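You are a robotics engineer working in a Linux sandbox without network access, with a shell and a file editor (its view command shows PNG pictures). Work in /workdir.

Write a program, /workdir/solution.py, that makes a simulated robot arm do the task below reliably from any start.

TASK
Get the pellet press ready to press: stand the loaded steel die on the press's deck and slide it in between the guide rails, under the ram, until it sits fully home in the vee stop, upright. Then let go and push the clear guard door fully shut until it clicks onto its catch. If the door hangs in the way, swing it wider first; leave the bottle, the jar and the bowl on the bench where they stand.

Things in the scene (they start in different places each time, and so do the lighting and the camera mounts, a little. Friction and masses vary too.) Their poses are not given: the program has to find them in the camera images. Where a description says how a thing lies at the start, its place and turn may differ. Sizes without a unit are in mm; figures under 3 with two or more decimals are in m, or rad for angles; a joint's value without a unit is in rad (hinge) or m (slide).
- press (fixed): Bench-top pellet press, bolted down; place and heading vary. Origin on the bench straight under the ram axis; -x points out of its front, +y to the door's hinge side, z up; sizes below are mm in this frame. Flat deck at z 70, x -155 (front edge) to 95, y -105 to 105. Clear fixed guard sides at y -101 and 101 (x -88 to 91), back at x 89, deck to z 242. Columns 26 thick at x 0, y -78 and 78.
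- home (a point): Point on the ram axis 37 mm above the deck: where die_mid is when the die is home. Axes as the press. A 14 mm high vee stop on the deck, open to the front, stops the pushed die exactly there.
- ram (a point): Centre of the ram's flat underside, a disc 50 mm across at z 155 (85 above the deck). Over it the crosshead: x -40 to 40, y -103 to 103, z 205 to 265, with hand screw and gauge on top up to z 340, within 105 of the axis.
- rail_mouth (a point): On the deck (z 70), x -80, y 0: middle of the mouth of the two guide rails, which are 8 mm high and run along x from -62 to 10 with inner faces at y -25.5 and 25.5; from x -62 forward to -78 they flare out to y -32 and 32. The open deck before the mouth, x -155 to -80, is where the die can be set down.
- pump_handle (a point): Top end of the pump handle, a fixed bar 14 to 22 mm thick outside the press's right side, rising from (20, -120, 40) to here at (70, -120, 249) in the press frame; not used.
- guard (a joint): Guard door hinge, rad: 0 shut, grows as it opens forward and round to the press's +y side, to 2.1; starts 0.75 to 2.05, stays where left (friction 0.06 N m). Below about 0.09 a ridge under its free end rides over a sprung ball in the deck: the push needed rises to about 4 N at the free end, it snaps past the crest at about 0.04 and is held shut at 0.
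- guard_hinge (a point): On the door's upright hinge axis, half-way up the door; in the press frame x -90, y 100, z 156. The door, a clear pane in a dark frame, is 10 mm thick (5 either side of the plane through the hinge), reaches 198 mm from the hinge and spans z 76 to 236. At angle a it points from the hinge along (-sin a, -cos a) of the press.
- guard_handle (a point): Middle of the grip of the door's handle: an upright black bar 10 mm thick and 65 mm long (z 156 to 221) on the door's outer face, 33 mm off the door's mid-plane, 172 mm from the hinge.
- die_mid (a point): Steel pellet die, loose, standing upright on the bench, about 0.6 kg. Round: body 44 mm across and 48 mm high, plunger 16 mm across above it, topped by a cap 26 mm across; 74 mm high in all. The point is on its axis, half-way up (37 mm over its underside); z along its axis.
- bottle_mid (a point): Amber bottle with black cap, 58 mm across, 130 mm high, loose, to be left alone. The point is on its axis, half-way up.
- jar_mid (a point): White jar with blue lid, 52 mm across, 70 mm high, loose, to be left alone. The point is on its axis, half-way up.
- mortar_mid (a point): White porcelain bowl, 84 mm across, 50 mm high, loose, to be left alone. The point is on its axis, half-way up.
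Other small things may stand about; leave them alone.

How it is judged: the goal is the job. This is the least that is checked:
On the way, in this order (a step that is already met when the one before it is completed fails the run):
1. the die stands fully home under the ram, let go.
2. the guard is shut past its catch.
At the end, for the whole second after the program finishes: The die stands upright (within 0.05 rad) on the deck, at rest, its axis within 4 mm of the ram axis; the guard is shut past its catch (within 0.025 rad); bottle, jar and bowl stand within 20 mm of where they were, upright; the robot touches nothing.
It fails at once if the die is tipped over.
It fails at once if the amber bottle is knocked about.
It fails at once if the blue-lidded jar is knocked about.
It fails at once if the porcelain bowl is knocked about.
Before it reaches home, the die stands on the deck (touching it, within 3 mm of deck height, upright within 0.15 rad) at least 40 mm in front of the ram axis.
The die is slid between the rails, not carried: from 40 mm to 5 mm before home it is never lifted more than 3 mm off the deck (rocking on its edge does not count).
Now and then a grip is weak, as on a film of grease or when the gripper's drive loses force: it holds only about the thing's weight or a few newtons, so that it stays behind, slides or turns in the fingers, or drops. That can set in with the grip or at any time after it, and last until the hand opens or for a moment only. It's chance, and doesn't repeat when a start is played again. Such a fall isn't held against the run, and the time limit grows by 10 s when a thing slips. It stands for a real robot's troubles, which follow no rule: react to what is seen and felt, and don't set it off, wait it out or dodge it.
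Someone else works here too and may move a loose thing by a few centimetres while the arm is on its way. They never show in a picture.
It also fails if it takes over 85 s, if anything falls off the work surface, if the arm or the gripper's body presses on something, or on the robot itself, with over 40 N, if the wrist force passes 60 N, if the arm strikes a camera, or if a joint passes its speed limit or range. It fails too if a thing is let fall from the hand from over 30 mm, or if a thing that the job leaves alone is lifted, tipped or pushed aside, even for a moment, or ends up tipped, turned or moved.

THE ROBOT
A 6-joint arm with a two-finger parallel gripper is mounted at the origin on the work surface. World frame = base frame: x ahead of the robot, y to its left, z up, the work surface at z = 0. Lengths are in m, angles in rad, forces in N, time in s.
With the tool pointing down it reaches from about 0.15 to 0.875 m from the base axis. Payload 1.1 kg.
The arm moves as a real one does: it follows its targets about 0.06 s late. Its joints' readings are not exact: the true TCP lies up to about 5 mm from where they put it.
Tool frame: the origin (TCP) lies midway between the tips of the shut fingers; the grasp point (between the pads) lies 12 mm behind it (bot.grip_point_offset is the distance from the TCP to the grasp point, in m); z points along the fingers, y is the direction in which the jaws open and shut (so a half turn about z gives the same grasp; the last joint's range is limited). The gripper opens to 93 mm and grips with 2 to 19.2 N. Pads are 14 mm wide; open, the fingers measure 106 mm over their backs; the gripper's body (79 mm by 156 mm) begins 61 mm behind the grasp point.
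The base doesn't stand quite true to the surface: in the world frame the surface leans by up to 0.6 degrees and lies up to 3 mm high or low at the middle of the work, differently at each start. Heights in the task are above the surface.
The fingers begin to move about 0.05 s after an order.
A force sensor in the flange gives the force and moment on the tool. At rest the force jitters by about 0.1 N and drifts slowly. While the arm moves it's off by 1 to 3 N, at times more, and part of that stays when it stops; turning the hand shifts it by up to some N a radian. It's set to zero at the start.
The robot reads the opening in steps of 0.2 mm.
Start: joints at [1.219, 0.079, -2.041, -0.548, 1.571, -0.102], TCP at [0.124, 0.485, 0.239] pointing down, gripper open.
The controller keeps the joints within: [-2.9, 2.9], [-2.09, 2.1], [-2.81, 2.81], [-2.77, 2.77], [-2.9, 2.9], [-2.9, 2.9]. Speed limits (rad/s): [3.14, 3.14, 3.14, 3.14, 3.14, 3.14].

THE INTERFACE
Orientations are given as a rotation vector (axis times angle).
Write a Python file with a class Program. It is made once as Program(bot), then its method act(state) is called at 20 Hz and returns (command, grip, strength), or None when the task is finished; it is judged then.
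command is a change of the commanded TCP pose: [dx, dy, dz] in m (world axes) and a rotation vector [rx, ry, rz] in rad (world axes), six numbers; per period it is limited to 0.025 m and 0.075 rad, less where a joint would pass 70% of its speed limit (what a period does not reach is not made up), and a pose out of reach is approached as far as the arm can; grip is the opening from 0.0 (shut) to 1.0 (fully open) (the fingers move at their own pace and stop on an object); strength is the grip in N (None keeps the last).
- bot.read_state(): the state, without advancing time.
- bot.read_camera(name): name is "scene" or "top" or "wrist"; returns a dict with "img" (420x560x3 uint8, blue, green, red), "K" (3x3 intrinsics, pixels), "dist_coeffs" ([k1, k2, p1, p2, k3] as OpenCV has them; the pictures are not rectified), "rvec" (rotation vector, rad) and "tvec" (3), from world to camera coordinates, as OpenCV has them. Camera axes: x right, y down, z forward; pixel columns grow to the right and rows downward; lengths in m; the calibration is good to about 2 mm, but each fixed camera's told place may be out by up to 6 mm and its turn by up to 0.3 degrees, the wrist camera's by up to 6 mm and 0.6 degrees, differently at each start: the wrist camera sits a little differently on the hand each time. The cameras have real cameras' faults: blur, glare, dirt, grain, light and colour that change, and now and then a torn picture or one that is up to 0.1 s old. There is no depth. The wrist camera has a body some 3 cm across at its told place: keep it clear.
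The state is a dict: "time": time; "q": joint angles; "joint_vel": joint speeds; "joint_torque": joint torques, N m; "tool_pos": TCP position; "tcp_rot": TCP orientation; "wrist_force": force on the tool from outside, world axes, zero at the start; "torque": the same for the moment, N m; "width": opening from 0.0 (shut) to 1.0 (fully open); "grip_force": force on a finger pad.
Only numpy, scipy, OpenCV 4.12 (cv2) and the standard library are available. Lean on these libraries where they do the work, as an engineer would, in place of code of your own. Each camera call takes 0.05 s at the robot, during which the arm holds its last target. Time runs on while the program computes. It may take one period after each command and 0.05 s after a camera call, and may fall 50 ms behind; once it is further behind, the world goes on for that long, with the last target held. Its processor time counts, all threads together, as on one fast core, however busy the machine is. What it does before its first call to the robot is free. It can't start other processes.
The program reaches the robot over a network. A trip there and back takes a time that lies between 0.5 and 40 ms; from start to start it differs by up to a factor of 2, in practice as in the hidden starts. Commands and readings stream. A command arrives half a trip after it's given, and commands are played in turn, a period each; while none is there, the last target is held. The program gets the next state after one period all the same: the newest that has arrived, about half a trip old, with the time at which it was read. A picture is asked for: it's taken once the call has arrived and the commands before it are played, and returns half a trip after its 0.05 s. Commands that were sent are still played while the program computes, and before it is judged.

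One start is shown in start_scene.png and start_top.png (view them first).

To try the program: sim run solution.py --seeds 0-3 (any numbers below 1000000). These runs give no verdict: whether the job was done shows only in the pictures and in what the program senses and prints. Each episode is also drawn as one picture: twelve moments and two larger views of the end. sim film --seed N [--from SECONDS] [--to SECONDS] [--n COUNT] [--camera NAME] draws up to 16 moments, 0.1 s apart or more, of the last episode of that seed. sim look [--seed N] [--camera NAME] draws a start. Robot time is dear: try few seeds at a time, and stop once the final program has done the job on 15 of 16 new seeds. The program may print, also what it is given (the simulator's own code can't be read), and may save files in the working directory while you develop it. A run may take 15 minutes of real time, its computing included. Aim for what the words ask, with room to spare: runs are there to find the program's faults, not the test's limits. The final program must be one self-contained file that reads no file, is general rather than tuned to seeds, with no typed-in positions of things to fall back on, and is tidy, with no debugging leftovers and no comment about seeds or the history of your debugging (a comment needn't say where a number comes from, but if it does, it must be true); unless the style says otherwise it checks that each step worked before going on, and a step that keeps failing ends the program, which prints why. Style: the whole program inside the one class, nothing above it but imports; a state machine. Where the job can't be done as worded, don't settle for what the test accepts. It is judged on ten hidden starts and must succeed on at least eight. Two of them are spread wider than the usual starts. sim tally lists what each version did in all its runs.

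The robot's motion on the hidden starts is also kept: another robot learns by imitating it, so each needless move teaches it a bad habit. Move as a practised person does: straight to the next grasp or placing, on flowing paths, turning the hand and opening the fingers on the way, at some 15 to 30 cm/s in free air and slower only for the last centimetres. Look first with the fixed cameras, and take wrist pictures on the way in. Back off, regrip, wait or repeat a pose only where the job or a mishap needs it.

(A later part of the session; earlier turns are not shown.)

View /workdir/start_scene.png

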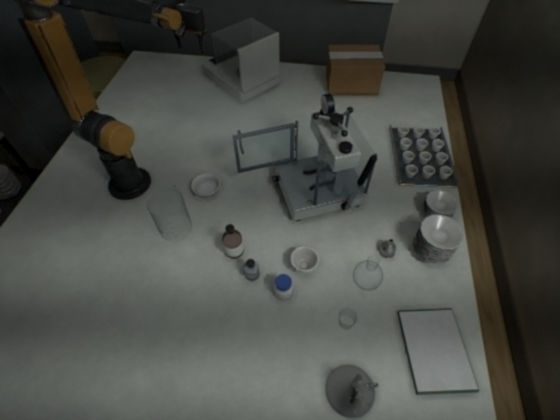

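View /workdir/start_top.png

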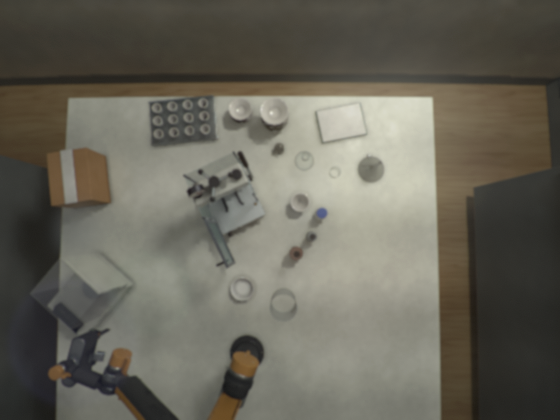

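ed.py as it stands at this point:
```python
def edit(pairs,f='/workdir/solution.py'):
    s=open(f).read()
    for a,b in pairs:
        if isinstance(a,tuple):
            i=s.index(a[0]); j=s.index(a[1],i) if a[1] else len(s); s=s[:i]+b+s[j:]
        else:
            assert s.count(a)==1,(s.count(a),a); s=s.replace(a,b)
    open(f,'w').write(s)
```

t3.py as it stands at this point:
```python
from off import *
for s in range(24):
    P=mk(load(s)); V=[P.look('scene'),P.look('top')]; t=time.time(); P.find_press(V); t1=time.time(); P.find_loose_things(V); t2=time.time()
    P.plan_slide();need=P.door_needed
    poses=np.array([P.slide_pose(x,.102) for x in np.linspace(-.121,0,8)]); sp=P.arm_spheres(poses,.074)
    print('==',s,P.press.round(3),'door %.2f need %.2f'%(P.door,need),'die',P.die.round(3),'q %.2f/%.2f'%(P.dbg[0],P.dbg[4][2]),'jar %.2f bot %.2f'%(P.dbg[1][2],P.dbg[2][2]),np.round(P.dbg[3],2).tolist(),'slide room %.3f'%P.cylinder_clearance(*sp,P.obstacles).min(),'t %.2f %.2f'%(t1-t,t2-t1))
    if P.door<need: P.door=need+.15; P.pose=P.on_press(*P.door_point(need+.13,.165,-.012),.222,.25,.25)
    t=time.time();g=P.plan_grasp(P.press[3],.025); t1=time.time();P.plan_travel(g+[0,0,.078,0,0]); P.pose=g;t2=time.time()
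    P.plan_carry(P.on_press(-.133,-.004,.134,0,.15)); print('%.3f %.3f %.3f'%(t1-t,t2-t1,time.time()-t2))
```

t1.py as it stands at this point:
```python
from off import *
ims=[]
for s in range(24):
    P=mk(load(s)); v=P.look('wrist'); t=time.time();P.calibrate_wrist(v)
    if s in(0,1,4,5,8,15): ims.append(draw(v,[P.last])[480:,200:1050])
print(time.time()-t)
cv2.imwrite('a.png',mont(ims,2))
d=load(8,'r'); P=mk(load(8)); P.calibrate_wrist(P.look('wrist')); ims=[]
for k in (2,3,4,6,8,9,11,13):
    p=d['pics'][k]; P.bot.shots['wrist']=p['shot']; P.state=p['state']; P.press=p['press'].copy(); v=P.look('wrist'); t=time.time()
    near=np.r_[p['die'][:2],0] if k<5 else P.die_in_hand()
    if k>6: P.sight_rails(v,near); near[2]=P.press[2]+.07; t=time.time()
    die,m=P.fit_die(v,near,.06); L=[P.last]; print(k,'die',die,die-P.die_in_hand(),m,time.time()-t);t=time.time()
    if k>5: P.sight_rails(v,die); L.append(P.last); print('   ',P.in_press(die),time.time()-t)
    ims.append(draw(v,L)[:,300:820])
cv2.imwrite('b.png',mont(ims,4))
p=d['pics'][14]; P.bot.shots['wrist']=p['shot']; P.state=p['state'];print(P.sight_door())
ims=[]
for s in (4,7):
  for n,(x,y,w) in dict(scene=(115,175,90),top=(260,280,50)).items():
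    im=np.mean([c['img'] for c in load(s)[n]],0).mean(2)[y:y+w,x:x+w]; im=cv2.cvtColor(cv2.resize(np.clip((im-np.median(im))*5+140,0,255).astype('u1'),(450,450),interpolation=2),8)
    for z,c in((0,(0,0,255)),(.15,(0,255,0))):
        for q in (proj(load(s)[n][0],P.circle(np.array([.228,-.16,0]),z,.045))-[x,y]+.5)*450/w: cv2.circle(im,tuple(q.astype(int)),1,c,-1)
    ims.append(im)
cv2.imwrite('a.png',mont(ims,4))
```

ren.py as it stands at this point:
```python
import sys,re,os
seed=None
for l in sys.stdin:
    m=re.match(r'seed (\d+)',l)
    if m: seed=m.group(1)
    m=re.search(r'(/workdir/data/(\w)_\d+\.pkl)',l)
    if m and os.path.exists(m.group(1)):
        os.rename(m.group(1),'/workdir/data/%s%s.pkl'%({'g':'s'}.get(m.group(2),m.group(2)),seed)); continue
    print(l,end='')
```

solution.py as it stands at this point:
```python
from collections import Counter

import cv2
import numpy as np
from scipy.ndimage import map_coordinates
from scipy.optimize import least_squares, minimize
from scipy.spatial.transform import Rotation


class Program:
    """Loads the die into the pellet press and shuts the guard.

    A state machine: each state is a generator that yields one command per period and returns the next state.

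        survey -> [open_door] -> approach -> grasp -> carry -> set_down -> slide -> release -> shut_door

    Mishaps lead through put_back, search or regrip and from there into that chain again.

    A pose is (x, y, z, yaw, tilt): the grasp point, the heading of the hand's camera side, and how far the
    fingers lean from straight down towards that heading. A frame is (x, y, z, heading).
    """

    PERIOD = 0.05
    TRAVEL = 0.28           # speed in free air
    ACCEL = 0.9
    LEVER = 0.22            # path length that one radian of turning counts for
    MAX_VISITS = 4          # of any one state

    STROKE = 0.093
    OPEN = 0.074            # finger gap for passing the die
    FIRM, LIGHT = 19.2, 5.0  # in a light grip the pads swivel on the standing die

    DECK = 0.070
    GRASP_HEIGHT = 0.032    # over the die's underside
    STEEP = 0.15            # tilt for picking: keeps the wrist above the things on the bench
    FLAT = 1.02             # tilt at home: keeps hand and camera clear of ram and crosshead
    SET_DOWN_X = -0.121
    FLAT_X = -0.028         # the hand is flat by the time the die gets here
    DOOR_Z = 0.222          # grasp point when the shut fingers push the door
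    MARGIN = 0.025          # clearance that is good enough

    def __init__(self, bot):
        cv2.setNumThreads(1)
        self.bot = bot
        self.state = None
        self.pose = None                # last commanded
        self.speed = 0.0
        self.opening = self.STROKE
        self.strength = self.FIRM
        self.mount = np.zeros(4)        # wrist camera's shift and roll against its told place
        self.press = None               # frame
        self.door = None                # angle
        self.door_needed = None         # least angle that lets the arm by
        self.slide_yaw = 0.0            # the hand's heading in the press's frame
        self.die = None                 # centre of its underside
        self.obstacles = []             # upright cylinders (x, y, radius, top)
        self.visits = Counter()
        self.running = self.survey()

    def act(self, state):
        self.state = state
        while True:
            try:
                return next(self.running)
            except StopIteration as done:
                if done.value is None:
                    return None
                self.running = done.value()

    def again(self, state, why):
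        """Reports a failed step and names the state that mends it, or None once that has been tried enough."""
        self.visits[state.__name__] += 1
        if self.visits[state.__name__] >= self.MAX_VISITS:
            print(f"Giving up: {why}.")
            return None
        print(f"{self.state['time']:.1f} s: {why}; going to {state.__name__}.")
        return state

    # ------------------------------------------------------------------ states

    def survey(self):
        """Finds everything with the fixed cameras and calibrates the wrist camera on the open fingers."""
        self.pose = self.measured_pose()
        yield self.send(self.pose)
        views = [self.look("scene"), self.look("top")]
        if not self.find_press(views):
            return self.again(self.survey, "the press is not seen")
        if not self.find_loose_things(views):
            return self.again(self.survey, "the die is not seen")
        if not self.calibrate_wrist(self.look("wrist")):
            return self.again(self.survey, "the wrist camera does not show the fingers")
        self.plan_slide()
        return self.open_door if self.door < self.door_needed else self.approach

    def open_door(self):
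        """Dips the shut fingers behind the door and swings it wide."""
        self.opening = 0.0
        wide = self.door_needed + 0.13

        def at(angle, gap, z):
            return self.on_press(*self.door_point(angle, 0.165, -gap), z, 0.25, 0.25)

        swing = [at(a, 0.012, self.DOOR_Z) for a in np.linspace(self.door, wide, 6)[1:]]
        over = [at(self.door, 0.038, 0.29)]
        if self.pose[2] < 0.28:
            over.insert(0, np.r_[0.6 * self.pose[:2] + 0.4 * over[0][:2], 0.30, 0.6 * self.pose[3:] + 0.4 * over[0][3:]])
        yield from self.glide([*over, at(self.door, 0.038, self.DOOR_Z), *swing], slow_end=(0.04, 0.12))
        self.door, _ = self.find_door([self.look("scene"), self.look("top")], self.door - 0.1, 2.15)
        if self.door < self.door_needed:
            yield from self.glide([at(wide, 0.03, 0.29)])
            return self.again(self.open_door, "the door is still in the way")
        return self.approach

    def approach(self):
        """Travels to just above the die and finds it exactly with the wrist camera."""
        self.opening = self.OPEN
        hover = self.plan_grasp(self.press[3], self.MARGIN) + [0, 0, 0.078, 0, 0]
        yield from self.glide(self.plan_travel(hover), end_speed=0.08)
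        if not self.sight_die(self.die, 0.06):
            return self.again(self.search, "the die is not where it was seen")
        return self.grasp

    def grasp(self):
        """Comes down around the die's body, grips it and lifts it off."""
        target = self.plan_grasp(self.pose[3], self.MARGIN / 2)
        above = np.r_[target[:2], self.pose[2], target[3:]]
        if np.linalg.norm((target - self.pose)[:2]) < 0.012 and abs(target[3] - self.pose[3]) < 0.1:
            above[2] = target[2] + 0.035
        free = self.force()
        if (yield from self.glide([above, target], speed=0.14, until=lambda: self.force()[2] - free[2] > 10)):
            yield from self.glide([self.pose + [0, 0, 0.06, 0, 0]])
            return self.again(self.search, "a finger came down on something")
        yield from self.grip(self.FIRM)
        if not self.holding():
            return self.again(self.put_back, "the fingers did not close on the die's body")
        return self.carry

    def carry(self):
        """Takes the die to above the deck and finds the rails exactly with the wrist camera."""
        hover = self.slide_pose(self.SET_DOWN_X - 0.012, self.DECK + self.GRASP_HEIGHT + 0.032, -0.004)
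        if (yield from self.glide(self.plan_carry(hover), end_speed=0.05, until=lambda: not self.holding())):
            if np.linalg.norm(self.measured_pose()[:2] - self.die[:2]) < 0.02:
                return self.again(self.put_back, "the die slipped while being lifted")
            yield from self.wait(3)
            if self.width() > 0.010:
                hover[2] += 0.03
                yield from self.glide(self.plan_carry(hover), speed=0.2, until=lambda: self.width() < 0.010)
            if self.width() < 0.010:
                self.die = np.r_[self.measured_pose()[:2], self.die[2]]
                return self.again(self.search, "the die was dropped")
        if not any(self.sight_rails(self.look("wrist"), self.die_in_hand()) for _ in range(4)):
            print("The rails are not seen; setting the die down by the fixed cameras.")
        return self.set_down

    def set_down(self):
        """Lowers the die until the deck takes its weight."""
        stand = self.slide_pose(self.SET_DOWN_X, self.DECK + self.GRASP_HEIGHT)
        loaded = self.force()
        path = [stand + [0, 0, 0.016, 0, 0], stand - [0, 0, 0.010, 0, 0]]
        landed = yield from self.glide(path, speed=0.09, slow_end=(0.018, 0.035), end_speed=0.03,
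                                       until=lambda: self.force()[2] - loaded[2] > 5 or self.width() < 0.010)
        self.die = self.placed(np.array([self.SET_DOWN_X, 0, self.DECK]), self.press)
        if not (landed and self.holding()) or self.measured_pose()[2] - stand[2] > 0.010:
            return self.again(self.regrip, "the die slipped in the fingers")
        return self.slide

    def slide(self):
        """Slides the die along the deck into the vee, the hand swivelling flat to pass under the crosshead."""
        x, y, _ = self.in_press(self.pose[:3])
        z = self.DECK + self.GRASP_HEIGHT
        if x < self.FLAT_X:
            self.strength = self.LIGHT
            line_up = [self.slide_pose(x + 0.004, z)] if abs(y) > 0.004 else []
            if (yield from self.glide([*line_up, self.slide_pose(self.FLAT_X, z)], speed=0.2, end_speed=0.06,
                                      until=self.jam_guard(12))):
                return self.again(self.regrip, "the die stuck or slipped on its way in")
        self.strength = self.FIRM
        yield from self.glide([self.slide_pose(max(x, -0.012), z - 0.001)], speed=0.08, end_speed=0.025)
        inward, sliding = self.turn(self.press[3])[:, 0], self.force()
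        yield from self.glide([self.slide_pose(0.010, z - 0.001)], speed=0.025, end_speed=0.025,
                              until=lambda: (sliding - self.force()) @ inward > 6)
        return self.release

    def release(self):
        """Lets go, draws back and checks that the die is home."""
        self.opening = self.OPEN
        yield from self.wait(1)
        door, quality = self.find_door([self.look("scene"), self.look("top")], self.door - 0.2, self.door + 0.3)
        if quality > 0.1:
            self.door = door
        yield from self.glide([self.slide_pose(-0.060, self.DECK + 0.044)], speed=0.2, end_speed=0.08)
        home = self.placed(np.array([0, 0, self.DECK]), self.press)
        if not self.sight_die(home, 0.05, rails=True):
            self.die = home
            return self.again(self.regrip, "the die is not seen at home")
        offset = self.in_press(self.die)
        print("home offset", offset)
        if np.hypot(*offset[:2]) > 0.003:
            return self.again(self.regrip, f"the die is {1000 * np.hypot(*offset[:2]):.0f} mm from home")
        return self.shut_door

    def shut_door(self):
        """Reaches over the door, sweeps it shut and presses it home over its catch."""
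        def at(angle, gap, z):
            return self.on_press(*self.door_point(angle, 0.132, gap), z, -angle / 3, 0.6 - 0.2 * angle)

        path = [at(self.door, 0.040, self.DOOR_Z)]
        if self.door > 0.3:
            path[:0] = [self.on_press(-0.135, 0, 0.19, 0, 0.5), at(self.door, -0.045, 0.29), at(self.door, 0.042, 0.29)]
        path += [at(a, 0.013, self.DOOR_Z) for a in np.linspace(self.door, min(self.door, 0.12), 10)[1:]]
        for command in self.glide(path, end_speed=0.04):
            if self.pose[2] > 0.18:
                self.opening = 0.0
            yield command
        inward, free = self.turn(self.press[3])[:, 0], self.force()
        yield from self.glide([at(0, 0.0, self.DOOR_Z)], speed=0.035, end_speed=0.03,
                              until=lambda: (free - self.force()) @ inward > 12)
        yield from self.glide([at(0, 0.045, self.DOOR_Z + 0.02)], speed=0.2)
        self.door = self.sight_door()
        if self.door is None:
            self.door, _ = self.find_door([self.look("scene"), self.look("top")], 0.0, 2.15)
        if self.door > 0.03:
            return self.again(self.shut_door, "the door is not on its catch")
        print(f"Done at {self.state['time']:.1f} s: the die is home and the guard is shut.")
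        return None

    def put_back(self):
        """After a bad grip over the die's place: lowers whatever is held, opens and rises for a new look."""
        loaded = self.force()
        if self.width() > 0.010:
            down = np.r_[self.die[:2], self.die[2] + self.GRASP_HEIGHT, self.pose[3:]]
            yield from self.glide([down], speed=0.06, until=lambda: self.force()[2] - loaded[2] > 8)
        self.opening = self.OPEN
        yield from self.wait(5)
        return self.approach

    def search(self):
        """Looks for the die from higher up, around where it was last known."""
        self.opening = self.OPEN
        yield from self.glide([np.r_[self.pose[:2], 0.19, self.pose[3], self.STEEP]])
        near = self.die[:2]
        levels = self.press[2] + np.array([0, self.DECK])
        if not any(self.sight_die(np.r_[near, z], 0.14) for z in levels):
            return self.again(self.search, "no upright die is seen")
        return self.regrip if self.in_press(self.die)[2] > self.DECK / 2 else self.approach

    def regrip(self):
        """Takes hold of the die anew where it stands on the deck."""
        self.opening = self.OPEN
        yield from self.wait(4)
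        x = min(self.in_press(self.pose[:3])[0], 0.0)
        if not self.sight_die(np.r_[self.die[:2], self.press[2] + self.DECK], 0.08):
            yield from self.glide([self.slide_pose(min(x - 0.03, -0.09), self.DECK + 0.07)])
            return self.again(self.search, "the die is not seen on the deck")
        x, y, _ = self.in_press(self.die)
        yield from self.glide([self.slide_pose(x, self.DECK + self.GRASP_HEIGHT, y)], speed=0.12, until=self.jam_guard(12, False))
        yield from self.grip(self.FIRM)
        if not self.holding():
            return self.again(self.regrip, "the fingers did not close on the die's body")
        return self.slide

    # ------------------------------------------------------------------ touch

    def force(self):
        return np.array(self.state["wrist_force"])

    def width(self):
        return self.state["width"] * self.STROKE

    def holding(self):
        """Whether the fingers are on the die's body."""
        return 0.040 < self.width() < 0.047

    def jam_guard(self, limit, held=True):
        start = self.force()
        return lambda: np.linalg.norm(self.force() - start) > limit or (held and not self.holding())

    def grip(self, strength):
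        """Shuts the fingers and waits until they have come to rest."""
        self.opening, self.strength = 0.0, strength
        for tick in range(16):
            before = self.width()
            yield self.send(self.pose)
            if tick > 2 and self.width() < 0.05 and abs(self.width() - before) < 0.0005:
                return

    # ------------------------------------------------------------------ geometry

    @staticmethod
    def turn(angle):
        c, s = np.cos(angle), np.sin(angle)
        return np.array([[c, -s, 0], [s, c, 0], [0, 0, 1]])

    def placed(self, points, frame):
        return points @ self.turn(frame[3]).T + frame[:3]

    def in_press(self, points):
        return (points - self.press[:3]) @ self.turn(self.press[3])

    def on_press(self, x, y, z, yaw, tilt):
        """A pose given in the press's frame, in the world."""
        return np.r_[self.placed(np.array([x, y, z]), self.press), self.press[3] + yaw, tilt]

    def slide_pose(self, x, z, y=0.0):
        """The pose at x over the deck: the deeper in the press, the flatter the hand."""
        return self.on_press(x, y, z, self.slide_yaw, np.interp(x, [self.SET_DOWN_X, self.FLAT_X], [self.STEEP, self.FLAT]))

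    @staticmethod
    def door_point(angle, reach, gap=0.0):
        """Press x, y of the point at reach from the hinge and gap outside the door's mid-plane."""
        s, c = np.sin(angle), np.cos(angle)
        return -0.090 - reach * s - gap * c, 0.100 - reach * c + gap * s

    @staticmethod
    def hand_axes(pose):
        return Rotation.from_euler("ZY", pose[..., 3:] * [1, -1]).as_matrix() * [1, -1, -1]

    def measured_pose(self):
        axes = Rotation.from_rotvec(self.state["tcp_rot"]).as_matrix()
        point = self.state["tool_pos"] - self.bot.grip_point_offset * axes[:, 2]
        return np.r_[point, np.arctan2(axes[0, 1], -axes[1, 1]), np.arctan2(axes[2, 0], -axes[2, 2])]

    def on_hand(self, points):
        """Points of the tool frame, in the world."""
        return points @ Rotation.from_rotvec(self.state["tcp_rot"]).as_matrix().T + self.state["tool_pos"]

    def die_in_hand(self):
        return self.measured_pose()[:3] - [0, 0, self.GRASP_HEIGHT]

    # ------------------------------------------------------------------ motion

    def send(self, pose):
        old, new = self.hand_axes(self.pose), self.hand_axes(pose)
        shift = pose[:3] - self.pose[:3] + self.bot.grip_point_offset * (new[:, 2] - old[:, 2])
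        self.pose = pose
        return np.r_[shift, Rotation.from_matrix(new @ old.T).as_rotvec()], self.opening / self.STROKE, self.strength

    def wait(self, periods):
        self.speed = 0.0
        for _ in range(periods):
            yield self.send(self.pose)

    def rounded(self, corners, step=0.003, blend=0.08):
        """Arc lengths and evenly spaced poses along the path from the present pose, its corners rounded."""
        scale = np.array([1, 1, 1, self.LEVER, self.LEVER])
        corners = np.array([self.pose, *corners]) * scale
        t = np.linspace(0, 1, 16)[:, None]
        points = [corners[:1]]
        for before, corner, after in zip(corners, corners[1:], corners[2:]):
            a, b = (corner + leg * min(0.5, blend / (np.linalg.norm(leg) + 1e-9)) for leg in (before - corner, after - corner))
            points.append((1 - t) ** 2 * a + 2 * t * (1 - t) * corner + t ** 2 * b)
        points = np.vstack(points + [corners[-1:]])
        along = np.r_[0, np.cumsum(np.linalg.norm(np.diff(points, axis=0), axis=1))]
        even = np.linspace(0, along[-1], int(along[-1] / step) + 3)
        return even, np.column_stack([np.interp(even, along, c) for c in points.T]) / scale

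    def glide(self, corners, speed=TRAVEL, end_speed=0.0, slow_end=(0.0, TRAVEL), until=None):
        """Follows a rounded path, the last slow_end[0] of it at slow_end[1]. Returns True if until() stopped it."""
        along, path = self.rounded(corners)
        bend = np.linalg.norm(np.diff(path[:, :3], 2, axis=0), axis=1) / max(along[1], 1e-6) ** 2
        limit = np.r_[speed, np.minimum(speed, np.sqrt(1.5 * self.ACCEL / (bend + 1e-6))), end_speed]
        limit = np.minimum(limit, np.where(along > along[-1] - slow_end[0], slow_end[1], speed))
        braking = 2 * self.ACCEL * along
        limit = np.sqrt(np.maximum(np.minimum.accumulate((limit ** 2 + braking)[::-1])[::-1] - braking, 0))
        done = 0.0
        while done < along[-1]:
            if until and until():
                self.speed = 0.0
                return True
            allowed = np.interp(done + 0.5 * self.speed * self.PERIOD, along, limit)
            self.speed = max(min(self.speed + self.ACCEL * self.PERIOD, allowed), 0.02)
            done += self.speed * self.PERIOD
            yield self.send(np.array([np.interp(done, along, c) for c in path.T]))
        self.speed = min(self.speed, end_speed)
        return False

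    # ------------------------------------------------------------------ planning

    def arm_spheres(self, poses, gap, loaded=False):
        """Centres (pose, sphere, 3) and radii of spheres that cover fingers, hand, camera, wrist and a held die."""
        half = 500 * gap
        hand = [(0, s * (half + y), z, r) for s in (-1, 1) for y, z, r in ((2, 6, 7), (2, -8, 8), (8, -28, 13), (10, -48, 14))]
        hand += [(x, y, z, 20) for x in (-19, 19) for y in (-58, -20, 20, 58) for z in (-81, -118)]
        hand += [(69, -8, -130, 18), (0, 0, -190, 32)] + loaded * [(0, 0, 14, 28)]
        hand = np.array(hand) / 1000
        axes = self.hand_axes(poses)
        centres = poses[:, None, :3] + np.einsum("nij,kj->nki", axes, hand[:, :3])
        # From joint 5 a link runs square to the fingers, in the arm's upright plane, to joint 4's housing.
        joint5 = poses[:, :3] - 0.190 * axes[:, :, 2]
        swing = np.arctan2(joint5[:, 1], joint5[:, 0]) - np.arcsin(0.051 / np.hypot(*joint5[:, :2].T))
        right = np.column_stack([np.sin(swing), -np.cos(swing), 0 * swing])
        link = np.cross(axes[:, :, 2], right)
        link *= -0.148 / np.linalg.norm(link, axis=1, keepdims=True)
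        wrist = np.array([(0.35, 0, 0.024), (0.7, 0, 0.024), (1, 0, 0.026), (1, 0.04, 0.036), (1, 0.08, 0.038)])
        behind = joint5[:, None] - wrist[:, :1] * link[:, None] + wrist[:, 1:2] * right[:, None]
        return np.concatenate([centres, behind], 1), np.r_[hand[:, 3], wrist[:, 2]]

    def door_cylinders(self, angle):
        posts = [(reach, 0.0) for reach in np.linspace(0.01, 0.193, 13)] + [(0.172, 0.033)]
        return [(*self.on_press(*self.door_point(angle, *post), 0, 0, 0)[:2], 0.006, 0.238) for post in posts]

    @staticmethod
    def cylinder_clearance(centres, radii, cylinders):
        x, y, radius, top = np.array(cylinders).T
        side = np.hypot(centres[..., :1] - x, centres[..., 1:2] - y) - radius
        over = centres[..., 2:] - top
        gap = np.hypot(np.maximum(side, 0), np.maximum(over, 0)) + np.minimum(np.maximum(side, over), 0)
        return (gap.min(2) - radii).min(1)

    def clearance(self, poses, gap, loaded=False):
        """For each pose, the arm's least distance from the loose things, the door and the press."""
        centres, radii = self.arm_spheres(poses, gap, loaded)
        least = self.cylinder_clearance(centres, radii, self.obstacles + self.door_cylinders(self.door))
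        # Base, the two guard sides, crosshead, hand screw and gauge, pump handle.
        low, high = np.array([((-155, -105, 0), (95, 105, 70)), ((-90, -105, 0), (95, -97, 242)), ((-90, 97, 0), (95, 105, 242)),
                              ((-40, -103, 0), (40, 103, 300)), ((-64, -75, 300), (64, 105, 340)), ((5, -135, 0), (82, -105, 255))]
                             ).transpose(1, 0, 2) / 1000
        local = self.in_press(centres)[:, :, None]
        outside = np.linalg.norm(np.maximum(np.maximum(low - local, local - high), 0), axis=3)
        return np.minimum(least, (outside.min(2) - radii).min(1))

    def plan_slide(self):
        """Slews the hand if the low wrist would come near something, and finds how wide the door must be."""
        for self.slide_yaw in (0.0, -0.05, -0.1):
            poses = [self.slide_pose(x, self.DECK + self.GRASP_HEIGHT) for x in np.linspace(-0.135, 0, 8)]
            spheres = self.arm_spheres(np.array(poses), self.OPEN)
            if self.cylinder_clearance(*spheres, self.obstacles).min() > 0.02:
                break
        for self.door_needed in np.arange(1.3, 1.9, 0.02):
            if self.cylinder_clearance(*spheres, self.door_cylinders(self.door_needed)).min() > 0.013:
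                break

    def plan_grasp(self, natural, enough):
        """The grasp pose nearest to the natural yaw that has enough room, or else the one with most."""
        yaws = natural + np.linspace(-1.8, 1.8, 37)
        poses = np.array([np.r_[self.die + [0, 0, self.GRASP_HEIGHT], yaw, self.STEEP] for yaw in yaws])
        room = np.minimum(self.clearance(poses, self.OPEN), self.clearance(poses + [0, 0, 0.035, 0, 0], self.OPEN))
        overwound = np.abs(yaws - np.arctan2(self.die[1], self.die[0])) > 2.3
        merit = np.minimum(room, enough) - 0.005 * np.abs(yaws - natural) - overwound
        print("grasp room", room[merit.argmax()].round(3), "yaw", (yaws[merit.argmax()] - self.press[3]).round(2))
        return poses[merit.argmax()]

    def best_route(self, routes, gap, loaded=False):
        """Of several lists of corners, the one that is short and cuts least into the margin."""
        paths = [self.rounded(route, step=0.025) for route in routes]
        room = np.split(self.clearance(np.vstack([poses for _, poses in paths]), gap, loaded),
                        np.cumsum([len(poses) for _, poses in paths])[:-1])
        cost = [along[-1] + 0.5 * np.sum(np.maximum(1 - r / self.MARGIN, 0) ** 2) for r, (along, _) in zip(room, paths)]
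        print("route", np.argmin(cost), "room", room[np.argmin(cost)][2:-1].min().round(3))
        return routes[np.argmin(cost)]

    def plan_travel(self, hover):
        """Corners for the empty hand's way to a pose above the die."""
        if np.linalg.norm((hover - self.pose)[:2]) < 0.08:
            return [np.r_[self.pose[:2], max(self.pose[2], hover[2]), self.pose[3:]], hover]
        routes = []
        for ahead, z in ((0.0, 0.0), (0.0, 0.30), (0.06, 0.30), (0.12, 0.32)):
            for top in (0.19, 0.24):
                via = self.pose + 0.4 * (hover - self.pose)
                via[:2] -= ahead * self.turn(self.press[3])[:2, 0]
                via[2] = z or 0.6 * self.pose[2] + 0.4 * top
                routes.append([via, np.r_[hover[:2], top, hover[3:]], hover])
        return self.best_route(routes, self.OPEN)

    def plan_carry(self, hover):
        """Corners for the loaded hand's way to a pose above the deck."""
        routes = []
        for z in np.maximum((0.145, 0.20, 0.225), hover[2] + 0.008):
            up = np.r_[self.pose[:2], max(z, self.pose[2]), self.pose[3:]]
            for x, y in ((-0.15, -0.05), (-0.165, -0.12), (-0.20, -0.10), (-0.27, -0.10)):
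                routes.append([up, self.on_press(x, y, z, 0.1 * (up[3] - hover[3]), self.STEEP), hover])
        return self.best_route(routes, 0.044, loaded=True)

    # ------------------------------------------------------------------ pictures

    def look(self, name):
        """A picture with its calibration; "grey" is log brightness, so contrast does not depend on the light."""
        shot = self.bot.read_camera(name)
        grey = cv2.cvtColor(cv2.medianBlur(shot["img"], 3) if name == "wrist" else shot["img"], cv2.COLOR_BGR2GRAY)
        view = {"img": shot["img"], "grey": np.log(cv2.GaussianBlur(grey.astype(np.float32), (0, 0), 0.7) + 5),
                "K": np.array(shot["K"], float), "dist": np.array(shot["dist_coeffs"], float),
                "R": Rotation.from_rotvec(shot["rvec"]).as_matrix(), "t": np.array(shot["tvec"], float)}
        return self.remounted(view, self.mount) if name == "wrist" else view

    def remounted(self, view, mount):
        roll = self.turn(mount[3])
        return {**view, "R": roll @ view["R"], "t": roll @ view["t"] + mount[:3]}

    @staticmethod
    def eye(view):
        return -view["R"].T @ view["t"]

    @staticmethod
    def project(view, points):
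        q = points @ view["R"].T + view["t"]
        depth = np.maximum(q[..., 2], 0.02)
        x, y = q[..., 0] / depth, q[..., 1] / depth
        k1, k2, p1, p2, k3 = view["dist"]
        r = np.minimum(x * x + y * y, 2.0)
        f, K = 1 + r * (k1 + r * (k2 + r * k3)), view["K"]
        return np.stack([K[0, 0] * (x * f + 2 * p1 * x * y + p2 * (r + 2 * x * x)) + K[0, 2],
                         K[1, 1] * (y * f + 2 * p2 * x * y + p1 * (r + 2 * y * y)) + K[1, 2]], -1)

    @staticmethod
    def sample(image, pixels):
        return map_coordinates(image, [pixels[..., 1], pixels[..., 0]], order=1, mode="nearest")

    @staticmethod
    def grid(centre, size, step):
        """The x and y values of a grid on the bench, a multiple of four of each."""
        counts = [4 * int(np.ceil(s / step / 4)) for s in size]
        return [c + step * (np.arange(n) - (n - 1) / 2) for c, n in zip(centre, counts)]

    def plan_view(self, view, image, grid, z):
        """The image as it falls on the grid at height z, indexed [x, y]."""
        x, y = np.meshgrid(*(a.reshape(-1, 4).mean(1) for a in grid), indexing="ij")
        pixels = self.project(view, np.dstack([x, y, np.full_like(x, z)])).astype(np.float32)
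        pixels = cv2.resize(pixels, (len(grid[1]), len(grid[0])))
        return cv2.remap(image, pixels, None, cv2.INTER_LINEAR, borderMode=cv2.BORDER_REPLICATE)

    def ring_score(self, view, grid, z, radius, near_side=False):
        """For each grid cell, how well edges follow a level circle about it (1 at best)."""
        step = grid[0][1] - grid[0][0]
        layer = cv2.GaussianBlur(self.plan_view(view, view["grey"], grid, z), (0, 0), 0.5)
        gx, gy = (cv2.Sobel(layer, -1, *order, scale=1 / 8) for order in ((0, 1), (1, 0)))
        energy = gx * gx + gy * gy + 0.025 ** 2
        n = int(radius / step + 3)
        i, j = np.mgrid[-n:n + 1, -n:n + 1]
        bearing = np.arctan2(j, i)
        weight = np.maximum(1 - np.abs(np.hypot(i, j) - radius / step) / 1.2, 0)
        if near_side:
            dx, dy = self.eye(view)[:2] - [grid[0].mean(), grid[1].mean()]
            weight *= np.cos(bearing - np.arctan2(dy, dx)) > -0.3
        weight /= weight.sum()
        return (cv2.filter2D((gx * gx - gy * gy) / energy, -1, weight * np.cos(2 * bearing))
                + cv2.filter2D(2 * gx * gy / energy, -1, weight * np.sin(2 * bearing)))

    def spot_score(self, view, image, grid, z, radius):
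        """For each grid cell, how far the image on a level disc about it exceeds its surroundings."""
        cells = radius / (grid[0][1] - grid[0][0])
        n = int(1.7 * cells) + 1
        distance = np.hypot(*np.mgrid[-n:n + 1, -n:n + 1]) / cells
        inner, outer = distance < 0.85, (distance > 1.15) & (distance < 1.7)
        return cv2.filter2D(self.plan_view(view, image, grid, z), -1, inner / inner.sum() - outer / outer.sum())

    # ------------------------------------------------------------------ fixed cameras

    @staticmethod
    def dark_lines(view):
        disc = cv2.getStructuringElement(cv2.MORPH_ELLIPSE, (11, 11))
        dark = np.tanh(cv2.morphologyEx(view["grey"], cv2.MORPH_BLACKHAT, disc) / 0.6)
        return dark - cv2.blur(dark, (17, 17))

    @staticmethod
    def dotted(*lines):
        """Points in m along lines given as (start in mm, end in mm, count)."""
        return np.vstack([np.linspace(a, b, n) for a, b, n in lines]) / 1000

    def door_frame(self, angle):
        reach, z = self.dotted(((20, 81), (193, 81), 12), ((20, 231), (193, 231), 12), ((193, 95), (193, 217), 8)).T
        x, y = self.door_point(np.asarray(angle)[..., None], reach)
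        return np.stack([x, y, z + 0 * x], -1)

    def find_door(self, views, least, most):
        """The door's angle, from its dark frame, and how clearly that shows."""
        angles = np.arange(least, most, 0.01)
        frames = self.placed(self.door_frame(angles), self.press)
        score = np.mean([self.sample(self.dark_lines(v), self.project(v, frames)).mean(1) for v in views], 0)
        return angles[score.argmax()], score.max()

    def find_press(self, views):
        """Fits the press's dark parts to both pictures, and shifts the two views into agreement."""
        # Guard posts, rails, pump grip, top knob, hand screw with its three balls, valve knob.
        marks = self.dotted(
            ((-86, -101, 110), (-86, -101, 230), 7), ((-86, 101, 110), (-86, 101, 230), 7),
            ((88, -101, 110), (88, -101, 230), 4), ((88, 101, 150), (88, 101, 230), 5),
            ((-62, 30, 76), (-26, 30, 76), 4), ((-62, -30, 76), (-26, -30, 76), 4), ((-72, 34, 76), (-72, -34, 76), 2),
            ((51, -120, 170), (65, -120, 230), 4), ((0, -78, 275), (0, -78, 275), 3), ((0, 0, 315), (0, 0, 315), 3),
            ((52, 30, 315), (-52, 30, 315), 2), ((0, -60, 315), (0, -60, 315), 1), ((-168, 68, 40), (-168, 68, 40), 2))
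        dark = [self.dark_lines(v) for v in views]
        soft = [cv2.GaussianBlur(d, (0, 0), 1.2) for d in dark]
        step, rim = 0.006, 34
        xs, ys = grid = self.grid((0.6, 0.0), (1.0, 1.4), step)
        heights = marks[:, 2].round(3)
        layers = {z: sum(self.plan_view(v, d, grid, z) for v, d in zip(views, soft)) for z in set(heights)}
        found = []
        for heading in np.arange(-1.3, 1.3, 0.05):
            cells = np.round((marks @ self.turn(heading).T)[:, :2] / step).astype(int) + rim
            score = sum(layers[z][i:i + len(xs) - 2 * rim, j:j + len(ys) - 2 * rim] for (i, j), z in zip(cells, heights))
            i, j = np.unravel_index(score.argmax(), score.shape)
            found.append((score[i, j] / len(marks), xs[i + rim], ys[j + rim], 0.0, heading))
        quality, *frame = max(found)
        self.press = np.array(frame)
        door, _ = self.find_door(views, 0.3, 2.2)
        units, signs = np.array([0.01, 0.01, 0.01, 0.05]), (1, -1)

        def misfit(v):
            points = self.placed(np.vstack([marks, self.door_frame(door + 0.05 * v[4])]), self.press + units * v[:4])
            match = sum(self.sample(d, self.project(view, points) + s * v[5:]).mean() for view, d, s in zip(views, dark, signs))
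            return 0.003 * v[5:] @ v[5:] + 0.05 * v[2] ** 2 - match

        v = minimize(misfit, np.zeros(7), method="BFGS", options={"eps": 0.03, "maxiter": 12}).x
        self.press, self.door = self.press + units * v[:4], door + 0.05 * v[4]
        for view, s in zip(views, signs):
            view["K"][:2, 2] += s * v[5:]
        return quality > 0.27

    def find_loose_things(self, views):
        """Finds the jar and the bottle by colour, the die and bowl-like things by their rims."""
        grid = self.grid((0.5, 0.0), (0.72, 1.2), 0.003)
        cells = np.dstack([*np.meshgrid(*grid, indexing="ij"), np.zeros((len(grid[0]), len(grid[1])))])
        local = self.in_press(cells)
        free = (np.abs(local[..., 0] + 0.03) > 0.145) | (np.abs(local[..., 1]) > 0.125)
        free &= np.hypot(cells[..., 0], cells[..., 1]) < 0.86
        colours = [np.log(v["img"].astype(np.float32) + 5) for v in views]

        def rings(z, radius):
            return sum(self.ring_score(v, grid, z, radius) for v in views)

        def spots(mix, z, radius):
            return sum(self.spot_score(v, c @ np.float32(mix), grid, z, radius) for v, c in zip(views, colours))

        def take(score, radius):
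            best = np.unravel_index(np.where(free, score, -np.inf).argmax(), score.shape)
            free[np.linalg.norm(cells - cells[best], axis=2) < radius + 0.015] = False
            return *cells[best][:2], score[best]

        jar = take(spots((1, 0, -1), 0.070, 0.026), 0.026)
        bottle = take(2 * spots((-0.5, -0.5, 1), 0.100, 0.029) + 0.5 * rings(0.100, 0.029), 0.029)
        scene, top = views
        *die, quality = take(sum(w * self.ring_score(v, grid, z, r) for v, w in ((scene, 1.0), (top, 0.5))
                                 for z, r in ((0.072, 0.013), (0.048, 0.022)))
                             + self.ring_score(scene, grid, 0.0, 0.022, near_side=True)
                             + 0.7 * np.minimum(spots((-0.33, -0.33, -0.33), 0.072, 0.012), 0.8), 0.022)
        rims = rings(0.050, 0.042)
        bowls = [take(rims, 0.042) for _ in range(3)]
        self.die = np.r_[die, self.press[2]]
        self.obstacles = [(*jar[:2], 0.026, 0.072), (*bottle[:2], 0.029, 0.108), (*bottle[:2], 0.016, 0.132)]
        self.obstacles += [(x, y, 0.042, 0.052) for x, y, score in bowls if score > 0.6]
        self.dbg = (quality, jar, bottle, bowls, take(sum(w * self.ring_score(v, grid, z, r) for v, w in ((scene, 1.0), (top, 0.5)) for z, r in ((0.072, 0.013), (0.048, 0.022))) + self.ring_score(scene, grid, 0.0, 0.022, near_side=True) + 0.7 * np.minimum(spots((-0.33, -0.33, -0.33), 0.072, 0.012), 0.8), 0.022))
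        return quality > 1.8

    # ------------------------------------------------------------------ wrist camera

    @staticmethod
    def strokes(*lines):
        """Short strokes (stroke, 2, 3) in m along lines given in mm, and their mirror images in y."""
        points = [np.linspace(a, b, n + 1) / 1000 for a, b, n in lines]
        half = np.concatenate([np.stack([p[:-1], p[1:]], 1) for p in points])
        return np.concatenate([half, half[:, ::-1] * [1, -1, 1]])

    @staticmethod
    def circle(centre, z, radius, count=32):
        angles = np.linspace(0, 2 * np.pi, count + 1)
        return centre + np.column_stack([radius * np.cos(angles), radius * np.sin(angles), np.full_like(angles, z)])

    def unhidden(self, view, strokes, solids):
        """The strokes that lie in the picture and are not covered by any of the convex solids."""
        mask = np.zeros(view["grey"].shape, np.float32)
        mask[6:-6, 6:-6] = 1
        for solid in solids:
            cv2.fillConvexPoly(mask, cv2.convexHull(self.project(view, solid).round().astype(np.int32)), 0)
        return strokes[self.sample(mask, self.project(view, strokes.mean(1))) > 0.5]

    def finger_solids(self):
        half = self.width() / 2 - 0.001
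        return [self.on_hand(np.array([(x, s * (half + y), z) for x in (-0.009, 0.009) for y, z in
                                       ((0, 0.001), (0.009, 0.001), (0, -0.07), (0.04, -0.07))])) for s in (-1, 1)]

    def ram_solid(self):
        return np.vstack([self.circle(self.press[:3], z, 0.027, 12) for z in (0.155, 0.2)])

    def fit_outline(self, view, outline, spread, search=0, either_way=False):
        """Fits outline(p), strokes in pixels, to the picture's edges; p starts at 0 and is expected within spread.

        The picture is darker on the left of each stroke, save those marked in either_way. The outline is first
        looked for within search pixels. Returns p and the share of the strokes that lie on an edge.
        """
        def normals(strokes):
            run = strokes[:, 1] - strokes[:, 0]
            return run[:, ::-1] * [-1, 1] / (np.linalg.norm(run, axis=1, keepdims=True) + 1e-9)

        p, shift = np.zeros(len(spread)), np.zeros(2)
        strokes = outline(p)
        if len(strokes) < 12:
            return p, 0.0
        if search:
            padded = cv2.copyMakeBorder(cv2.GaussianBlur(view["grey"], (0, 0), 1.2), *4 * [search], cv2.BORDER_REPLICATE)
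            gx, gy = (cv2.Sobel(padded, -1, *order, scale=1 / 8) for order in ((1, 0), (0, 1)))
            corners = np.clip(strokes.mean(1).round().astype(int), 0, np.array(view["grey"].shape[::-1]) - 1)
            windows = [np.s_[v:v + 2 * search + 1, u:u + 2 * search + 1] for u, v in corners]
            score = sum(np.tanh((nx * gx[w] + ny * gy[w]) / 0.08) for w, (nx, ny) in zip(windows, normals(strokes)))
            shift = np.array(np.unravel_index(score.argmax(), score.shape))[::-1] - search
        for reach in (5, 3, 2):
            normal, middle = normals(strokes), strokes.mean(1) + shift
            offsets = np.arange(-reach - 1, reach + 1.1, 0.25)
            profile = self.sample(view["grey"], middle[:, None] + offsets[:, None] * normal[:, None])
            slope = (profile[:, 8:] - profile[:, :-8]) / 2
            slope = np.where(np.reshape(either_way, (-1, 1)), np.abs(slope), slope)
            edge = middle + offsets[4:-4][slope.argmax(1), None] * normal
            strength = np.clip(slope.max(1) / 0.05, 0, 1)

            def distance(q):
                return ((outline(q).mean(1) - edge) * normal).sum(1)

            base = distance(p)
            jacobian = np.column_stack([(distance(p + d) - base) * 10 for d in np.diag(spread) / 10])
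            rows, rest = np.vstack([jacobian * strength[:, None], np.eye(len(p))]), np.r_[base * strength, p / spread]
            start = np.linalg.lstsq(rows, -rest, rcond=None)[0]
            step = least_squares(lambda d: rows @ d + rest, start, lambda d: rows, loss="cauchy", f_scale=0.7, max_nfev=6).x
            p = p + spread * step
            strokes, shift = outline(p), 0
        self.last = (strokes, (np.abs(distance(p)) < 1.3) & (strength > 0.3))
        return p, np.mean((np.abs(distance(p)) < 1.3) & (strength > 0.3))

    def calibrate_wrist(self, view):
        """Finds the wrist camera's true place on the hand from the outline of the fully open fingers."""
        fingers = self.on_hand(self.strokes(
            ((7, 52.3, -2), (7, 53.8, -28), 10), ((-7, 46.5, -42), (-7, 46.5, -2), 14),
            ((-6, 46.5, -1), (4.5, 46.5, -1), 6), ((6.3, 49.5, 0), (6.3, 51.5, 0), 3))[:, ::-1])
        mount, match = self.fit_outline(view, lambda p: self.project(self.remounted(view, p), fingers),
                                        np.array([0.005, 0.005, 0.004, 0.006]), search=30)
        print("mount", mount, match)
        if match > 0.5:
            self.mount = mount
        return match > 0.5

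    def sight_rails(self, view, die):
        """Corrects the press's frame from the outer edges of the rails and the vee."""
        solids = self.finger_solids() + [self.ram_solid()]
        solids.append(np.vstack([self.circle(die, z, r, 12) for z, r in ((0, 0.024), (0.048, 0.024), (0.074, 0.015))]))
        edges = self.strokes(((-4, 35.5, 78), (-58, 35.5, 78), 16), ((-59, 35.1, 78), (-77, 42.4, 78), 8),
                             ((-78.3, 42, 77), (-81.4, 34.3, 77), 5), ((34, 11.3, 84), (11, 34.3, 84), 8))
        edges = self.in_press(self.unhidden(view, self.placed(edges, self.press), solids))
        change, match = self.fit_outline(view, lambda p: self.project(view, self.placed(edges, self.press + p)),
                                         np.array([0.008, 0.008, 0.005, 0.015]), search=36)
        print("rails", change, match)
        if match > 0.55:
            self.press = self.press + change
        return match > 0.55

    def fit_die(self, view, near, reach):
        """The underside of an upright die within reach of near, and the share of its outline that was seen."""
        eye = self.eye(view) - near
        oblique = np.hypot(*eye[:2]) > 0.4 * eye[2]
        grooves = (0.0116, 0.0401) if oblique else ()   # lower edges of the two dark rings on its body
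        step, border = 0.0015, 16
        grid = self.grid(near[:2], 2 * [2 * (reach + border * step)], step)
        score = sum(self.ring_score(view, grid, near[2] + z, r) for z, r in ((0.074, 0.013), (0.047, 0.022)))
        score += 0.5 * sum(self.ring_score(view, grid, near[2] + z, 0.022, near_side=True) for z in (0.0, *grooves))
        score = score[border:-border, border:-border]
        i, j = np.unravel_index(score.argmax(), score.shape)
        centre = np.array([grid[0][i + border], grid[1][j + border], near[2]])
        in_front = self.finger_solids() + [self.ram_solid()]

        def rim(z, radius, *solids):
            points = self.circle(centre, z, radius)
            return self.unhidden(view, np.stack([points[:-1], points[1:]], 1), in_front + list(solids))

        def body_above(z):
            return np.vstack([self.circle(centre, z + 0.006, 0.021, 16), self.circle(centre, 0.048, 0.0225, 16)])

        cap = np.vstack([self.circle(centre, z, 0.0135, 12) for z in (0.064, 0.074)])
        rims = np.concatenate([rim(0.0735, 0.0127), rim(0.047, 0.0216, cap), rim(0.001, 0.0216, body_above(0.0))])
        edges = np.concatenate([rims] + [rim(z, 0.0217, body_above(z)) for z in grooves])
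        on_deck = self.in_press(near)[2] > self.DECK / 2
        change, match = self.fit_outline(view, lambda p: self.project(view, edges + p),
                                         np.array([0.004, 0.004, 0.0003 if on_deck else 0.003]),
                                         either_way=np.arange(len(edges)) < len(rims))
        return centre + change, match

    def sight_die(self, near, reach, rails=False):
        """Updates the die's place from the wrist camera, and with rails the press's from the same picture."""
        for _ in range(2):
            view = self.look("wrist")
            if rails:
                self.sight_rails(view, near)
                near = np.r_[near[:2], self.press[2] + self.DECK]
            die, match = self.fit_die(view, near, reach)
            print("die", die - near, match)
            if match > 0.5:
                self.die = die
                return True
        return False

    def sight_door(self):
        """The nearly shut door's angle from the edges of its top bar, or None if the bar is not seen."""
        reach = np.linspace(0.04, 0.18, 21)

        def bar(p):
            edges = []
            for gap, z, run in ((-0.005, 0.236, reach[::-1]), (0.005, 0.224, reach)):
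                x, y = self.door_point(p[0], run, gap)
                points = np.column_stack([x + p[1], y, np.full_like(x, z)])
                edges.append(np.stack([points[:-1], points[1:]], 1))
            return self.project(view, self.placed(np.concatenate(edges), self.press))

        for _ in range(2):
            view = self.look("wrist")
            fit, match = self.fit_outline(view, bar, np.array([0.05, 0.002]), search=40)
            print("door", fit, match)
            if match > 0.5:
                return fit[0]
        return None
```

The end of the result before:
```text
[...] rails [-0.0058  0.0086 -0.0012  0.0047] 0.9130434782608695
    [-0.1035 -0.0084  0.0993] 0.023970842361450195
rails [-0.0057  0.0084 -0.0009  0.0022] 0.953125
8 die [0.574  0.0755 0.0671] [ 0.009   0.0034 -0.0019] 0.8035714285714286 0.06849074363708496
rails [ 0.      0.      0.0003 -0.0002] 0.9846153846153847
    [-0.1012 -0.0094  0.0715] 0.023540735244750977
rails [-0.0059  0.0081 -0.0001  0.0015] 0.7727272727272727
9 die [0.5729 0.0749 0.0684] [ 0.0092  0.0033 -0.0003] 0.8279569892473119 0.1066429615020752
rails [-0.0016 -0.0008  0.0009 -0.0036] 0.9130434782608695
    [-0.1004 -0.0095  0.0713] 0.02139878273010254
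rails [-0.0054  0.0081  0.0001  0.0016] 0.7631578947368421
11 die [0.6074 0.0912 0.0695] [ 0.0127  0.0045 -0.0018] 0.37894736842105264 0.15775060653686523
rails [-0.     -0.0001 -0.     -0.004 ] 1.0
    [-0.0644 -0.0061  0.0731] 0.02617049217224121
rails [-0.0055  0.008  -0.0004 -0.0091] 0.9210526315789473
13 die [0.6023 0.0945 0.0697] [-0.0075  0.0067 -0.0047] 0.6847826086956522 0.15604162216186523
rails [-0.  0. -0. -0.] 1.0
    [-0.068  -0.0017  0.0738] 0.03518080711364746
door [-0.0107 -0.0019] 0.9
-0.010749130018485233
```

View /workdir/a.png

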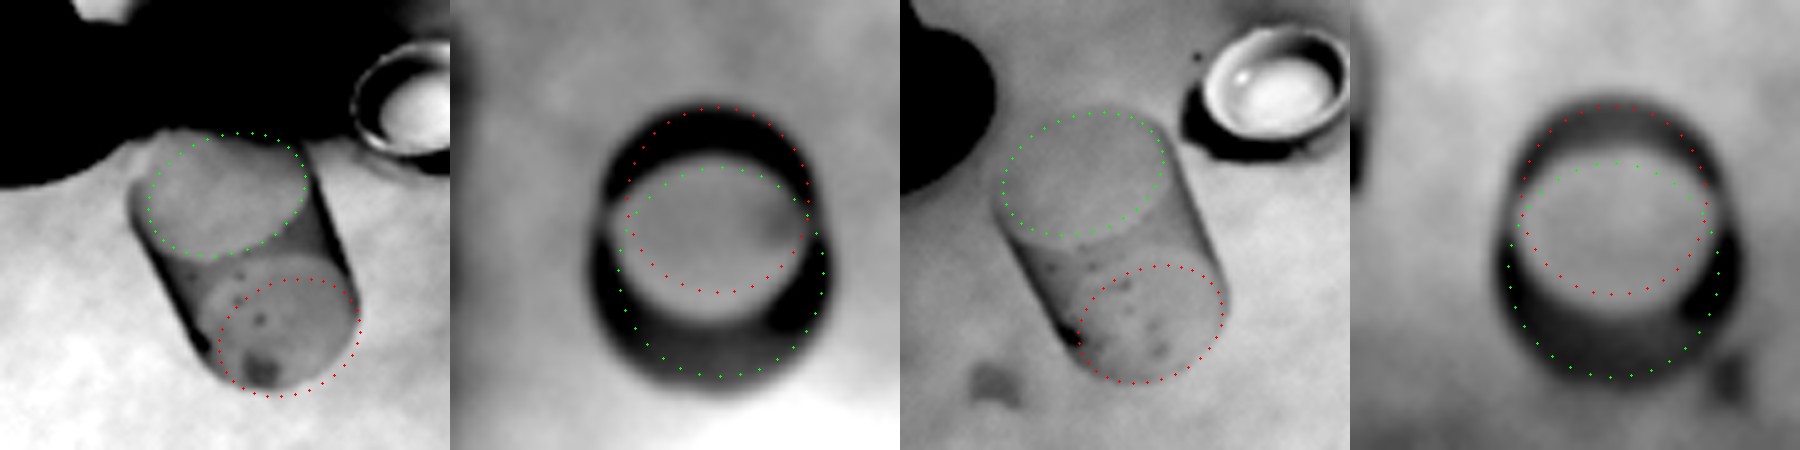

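```bash
cd /workdir; python3 -c "
import numpy as np,cv2,time
from scipy.signal import fftconvolve
cv2.setNumThreads(1)
for sh,k in (((240,400),21),((240,400),35),((112,112),35)):
  a=np.random.rand(*sh).astype('f4');K=np.random.rand(k,k);K4=K.astype('f4');c=(a+1j*a).astype('c8');Kc=K.astype('c8')
  for n,f in dict(f64=lambda:cv2.filter2D(a,-1,K),f32=lambda:cv2.filter2D(a,-1,K4),fft=lambda:fftconvolve(a,K4,'same'),cfft=lambda:fftconvolve(c,Kc,'same')).items():
    f();t=time.process_time();[f() for _ in range(10)];print(sh,k,n,round((time.process_time()-t)*100,2),'ms')
"
```

```text
(240, 400) 21 f64 31.92 ms
(240, 400) 21 f32 40.68 ms
(240, 400) 21 fft 7.65 ms
(240, 400) 21 cfft 12.05 ms
(240, 400) 35 f64 50.5 ms
(240, 400) 35 f32 50.77 ms
(240, 400) 35 fft 8.03 ms
(240, 400) 35 cfft 15.9 ms
(112, 112) 35 f64 10.82 ms
(112, 112) 35 f32 10.86 ms
(112, 112) 35 fft 1.12 ms
(112, 112) 35 cfft 2.07 ms
```

```bash
cd /workdir; cat > e2.py <<'E'
from ed import edit
edit([
("from scipy.spatial","from scipy.signal import fftconvolve\nfrom scipy.spatial"),
("        energy = gx * gx + gy * gy + 0.025 ** 2\n","        edges = (gx + 1j * gy) ** 2 / (gx * gx + gy * gy + 0.025 ** 2)\n"),
("bearing = np.arctan2(j, i)","bearing = np.arctan2(-j, -i)    # mirrored, for the convolution"),
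(("        weight /= weight.sum()","\n    def spot_score"),"""        return fftconvolve(edges, np.complex64(weight * np.exp(-2j * bearing) / weight.sum()), "same").real
"""),
("        return cv2.filter2D(self.plan_view(view, image, grid, z), -1, inner / inner.sum() - outer / outer.sum())",
"""        layer = np.pad(self.plan_view(view, image, grid, z), n, "edge")
        return fftconvolve(layer, np.float32(inner / inner.sum() - outer / outer.sum()), "valid")"""),
(("        self.dbg =","        return quality > 1.8"),""),
("""        self.opening = self.OPEN
        hover = self.plan_grasp""","        hover = self.plan_grasp"),
("yield from self.glide(self.plan_travel(hover), end_speed=0.08)","yield from self.glide(self.plan_travel(hover), end_speed=0.08, fingers=(0.1, self.OPEN))"),
("return self.best_route(routes, self.OPEN)","return self.best_route(routes, self.opening)"),
("""        for command in self.glide(path, end_speed=0.04):
            if self.pose[2] > 0.18:
                self.opening = 0.0
            yield command
""","        yield from self.glide(path, end_speed=0.04, fingers=(0.1, 0.0))\n"),
("""slow_end=(0.0, TRAVEL), until=None):
        \"\"\"Follows a rounded path, the last slow_end[0] of it at slow_end[1]. Returns True if until() stopped it.\"\"\"
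""","""slow_end=(0.0, TRAVEL), fingers=None, until=None):
        \"\"\"Follows a rounded path through the corners. Returns True if until() stopped it on the way.

        slow_end is (length, speed) of the last stretch; fingers is (length, gap): the gap is set after that length.
        \"\"\"
"""),
("""            done += self.speed * self.PERIOD
""","""            done += self.speed * self.PERIOD
            if fingers and done > min(fingers[0], along[-1] / 2):
                self.opening = fingers[1]
"""),
("""        self.speed = min(self.speed, end_speed)
""","""        self.speed = min(self.speed, end_speed)
"""),
("""        self.opening = 0.0
        wide =""","        wide ="),
("slow_end=(0.04, 0.12))","slow_end=(0.04, 0.12), fingers=(0.0, 0.0))"),
])
E
python3 e2.py; sed -i "s/'q %.2f.*'slide room/'slide room/" t3.py; python3 t3.py | awk '/^==/{printf "\n"} {printf "%s ; ",$0}' | head -7;  python3 t1.py | grep die
cat > run.sh <<'E'
cat solution.py logtail.py > dev.py; sim run dev.py --seeds $1 | python3 ren.py
E
time sh run.sh 5
```

```text

== 0 [ 0.685  0.066  0.003 -0.003] door 1.81 need 1.54 die [ 0.598 -0.239  0.003] slide room 0.055 t 0.90 0.31 ; grasp room 0.024 yaw 0.9 ; route 0 room 0.043 ; route 6 room 0.018 ; 0.012 0.048 0.047 ; 
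== 1 [ 0.676  0.12  -0.004  0.432] door 1.17 need 1.60 die [ 0.621 -0.292 -0.004] slide room 0.061 t 0.31 0.38 ; grasp room 0.021 yaw 0.8 ; route 4 room 0.002 ; route 2 room 0.024 ; 0.013 0.034 0.049 ; 
== 2 [0.665 0.065 0.002 0.033] door 1.55 need 1.54 die [ 0.466 -0.173  0.002] slide room 0.035 t 0.34 0.32 ; grasp room 0.074 yaw 0.0 ; route 0 room 0.045 ; route 2 room 0.023 ; 0.013 0.052 0.031 ; 
== 3 [ 0.651  0.052 -0.002  0.257] door 0.85 need 1.54 die [ 0.594 -0.158 -0.002] slide room 0.029 t 0.27 0.18 ; grasp room 0.029 yaw 0.5 ; route 6 room -0.003 ; route 2 room 0.024 ; 0.007 0.014 0.018 ; 
== 4 [0.696 0.081 0.003 0.035] door 1.57 need 1.54 die [ 0.46  -0.239  0.003] slide room 0.063 t 0.16 0.17 ; grasp room 0.025 yaw 0.2 ; route 0 room 0.077 ; route 2 room 0.024 ; 0.008 0.031 0.023 ; 
== 5 [ 0.69   0.103 -0.001  0.132] door 0.82 need 1.54 die [ 0.528 -0.416 -0.001] slide room 0.059 t 0.15 0.28 ; grasp room 0.025 yaw -0.5 ; route 4 room 0.001 ; route 3 room 0.024 ; 0.011 0.039 0.053 ; 
2 die [ 0.4405 -0.3911 -0.0002] [ 0.0532  0.022  -0.1056] 0.7534246575342466 0.03238964080810547
3 die [ 0.4406 -0.3913  0.0003] [ 0.0294  0.0202 -0.0553] 0.7230769230769231 0.02308940887451172
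4 die [ 0.4467 -0.3965 -0.0022] [ 0.0088  0.0133 -0.0019] 0.7 0.028837919235229492
6 die [0.5715 0.0754 0.0944] [ 0.0099  0.0037 -0.0026] 0.7592592592592593 0.02072596549987793
8 die [0.574  0.0755 0.0671] [ 0.009   0.0034 -0.0019] 0.8035714285714286 0.018653154373168945
9 die [0.5729 0.0749 0.0684] [ 0.0092  0.0033 -0.0003] 0.8279569892473119 0.03242969512939453
11 die [0.6074 0.0912 0.0695] [ 0.0127  0.0045 -0.0018] 0.37894736842105264 0.027297019958496094
13 die [0.6023 0.0945 0.0697] [-0.0075  0.0067 -0.0047] 0.6847826086956522 0.031011104583740234
seed 5: stopped at 17.87 s: the arm or the gripper's body pressed on something with over 40 N (gripper body/arm wrist3 on press_c17) (17.87 s, 0.17 s of it while the program computed)
  peaks (forces smoothed over 0.04 s; joint_speed as a share of its limit): {'wrist_N': 55.98, 'joint_speed': 0.63}
  printed:
    mount [ 0.00196787 -0.00543164  0.00183702  0.00521946] 0.9696969696969697
    grasp room 0.025 yaw -0.5
    route 2 room 0.038
    die [-0.00440376  0.00540799 -0.00452036] 0.7714285714285715
    grasp room 0.018 yaw -0.5
    route 3 room 0.024
    rails [-0.00086797  0.00030392  0.00621328  0.00401058] 0.8541666666666666
    rails [ 0.00127378  0.0006118  -0.00621203  0.00645989] 0.7741935483870968
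    die [-3.30580618e-03 -4.55669536e-04  4.34081751e-05] 0.5606060606060606
    home offset [-0.00468446 -0.00040987  0.07004341]
    14.4 s: the die is 5 mm from home; going to regrip.
    die [-7.14514348e-02 -7.51049329e-03  2.95820841e-05] 0.25
    die [-7.50819893e-02  1.75755945e-02  2.57028351e-05] 0.3018867924528302
    15.4 s: the die is not seen on the deck; going to search.
    die [-0.07292172  0.08338319  0.00978658] 0.5
    die [-0.07232797  0.08281228  0.01322296] 0.4520547945205479
    die [-5.64126461e-02  6.67014263e-02  4.26844902e-05] 0.4788732394366197
    die [-0.05608227  0.06188996  0.00870037] 0.4722222222222222
    16.1 s: no upright die is seen; going to search.
    die [-0.0712412   0.08318063  0.00725735] 0.547945205479452
    grasp room -0.021 yaw 0.2
    route 6 room -0.021
seed 5 drawn, picture: /workdir/pics/film_26_5.png
1 run

real	1m0.190s
user	0m0.113s
sys	0m0.012s
```

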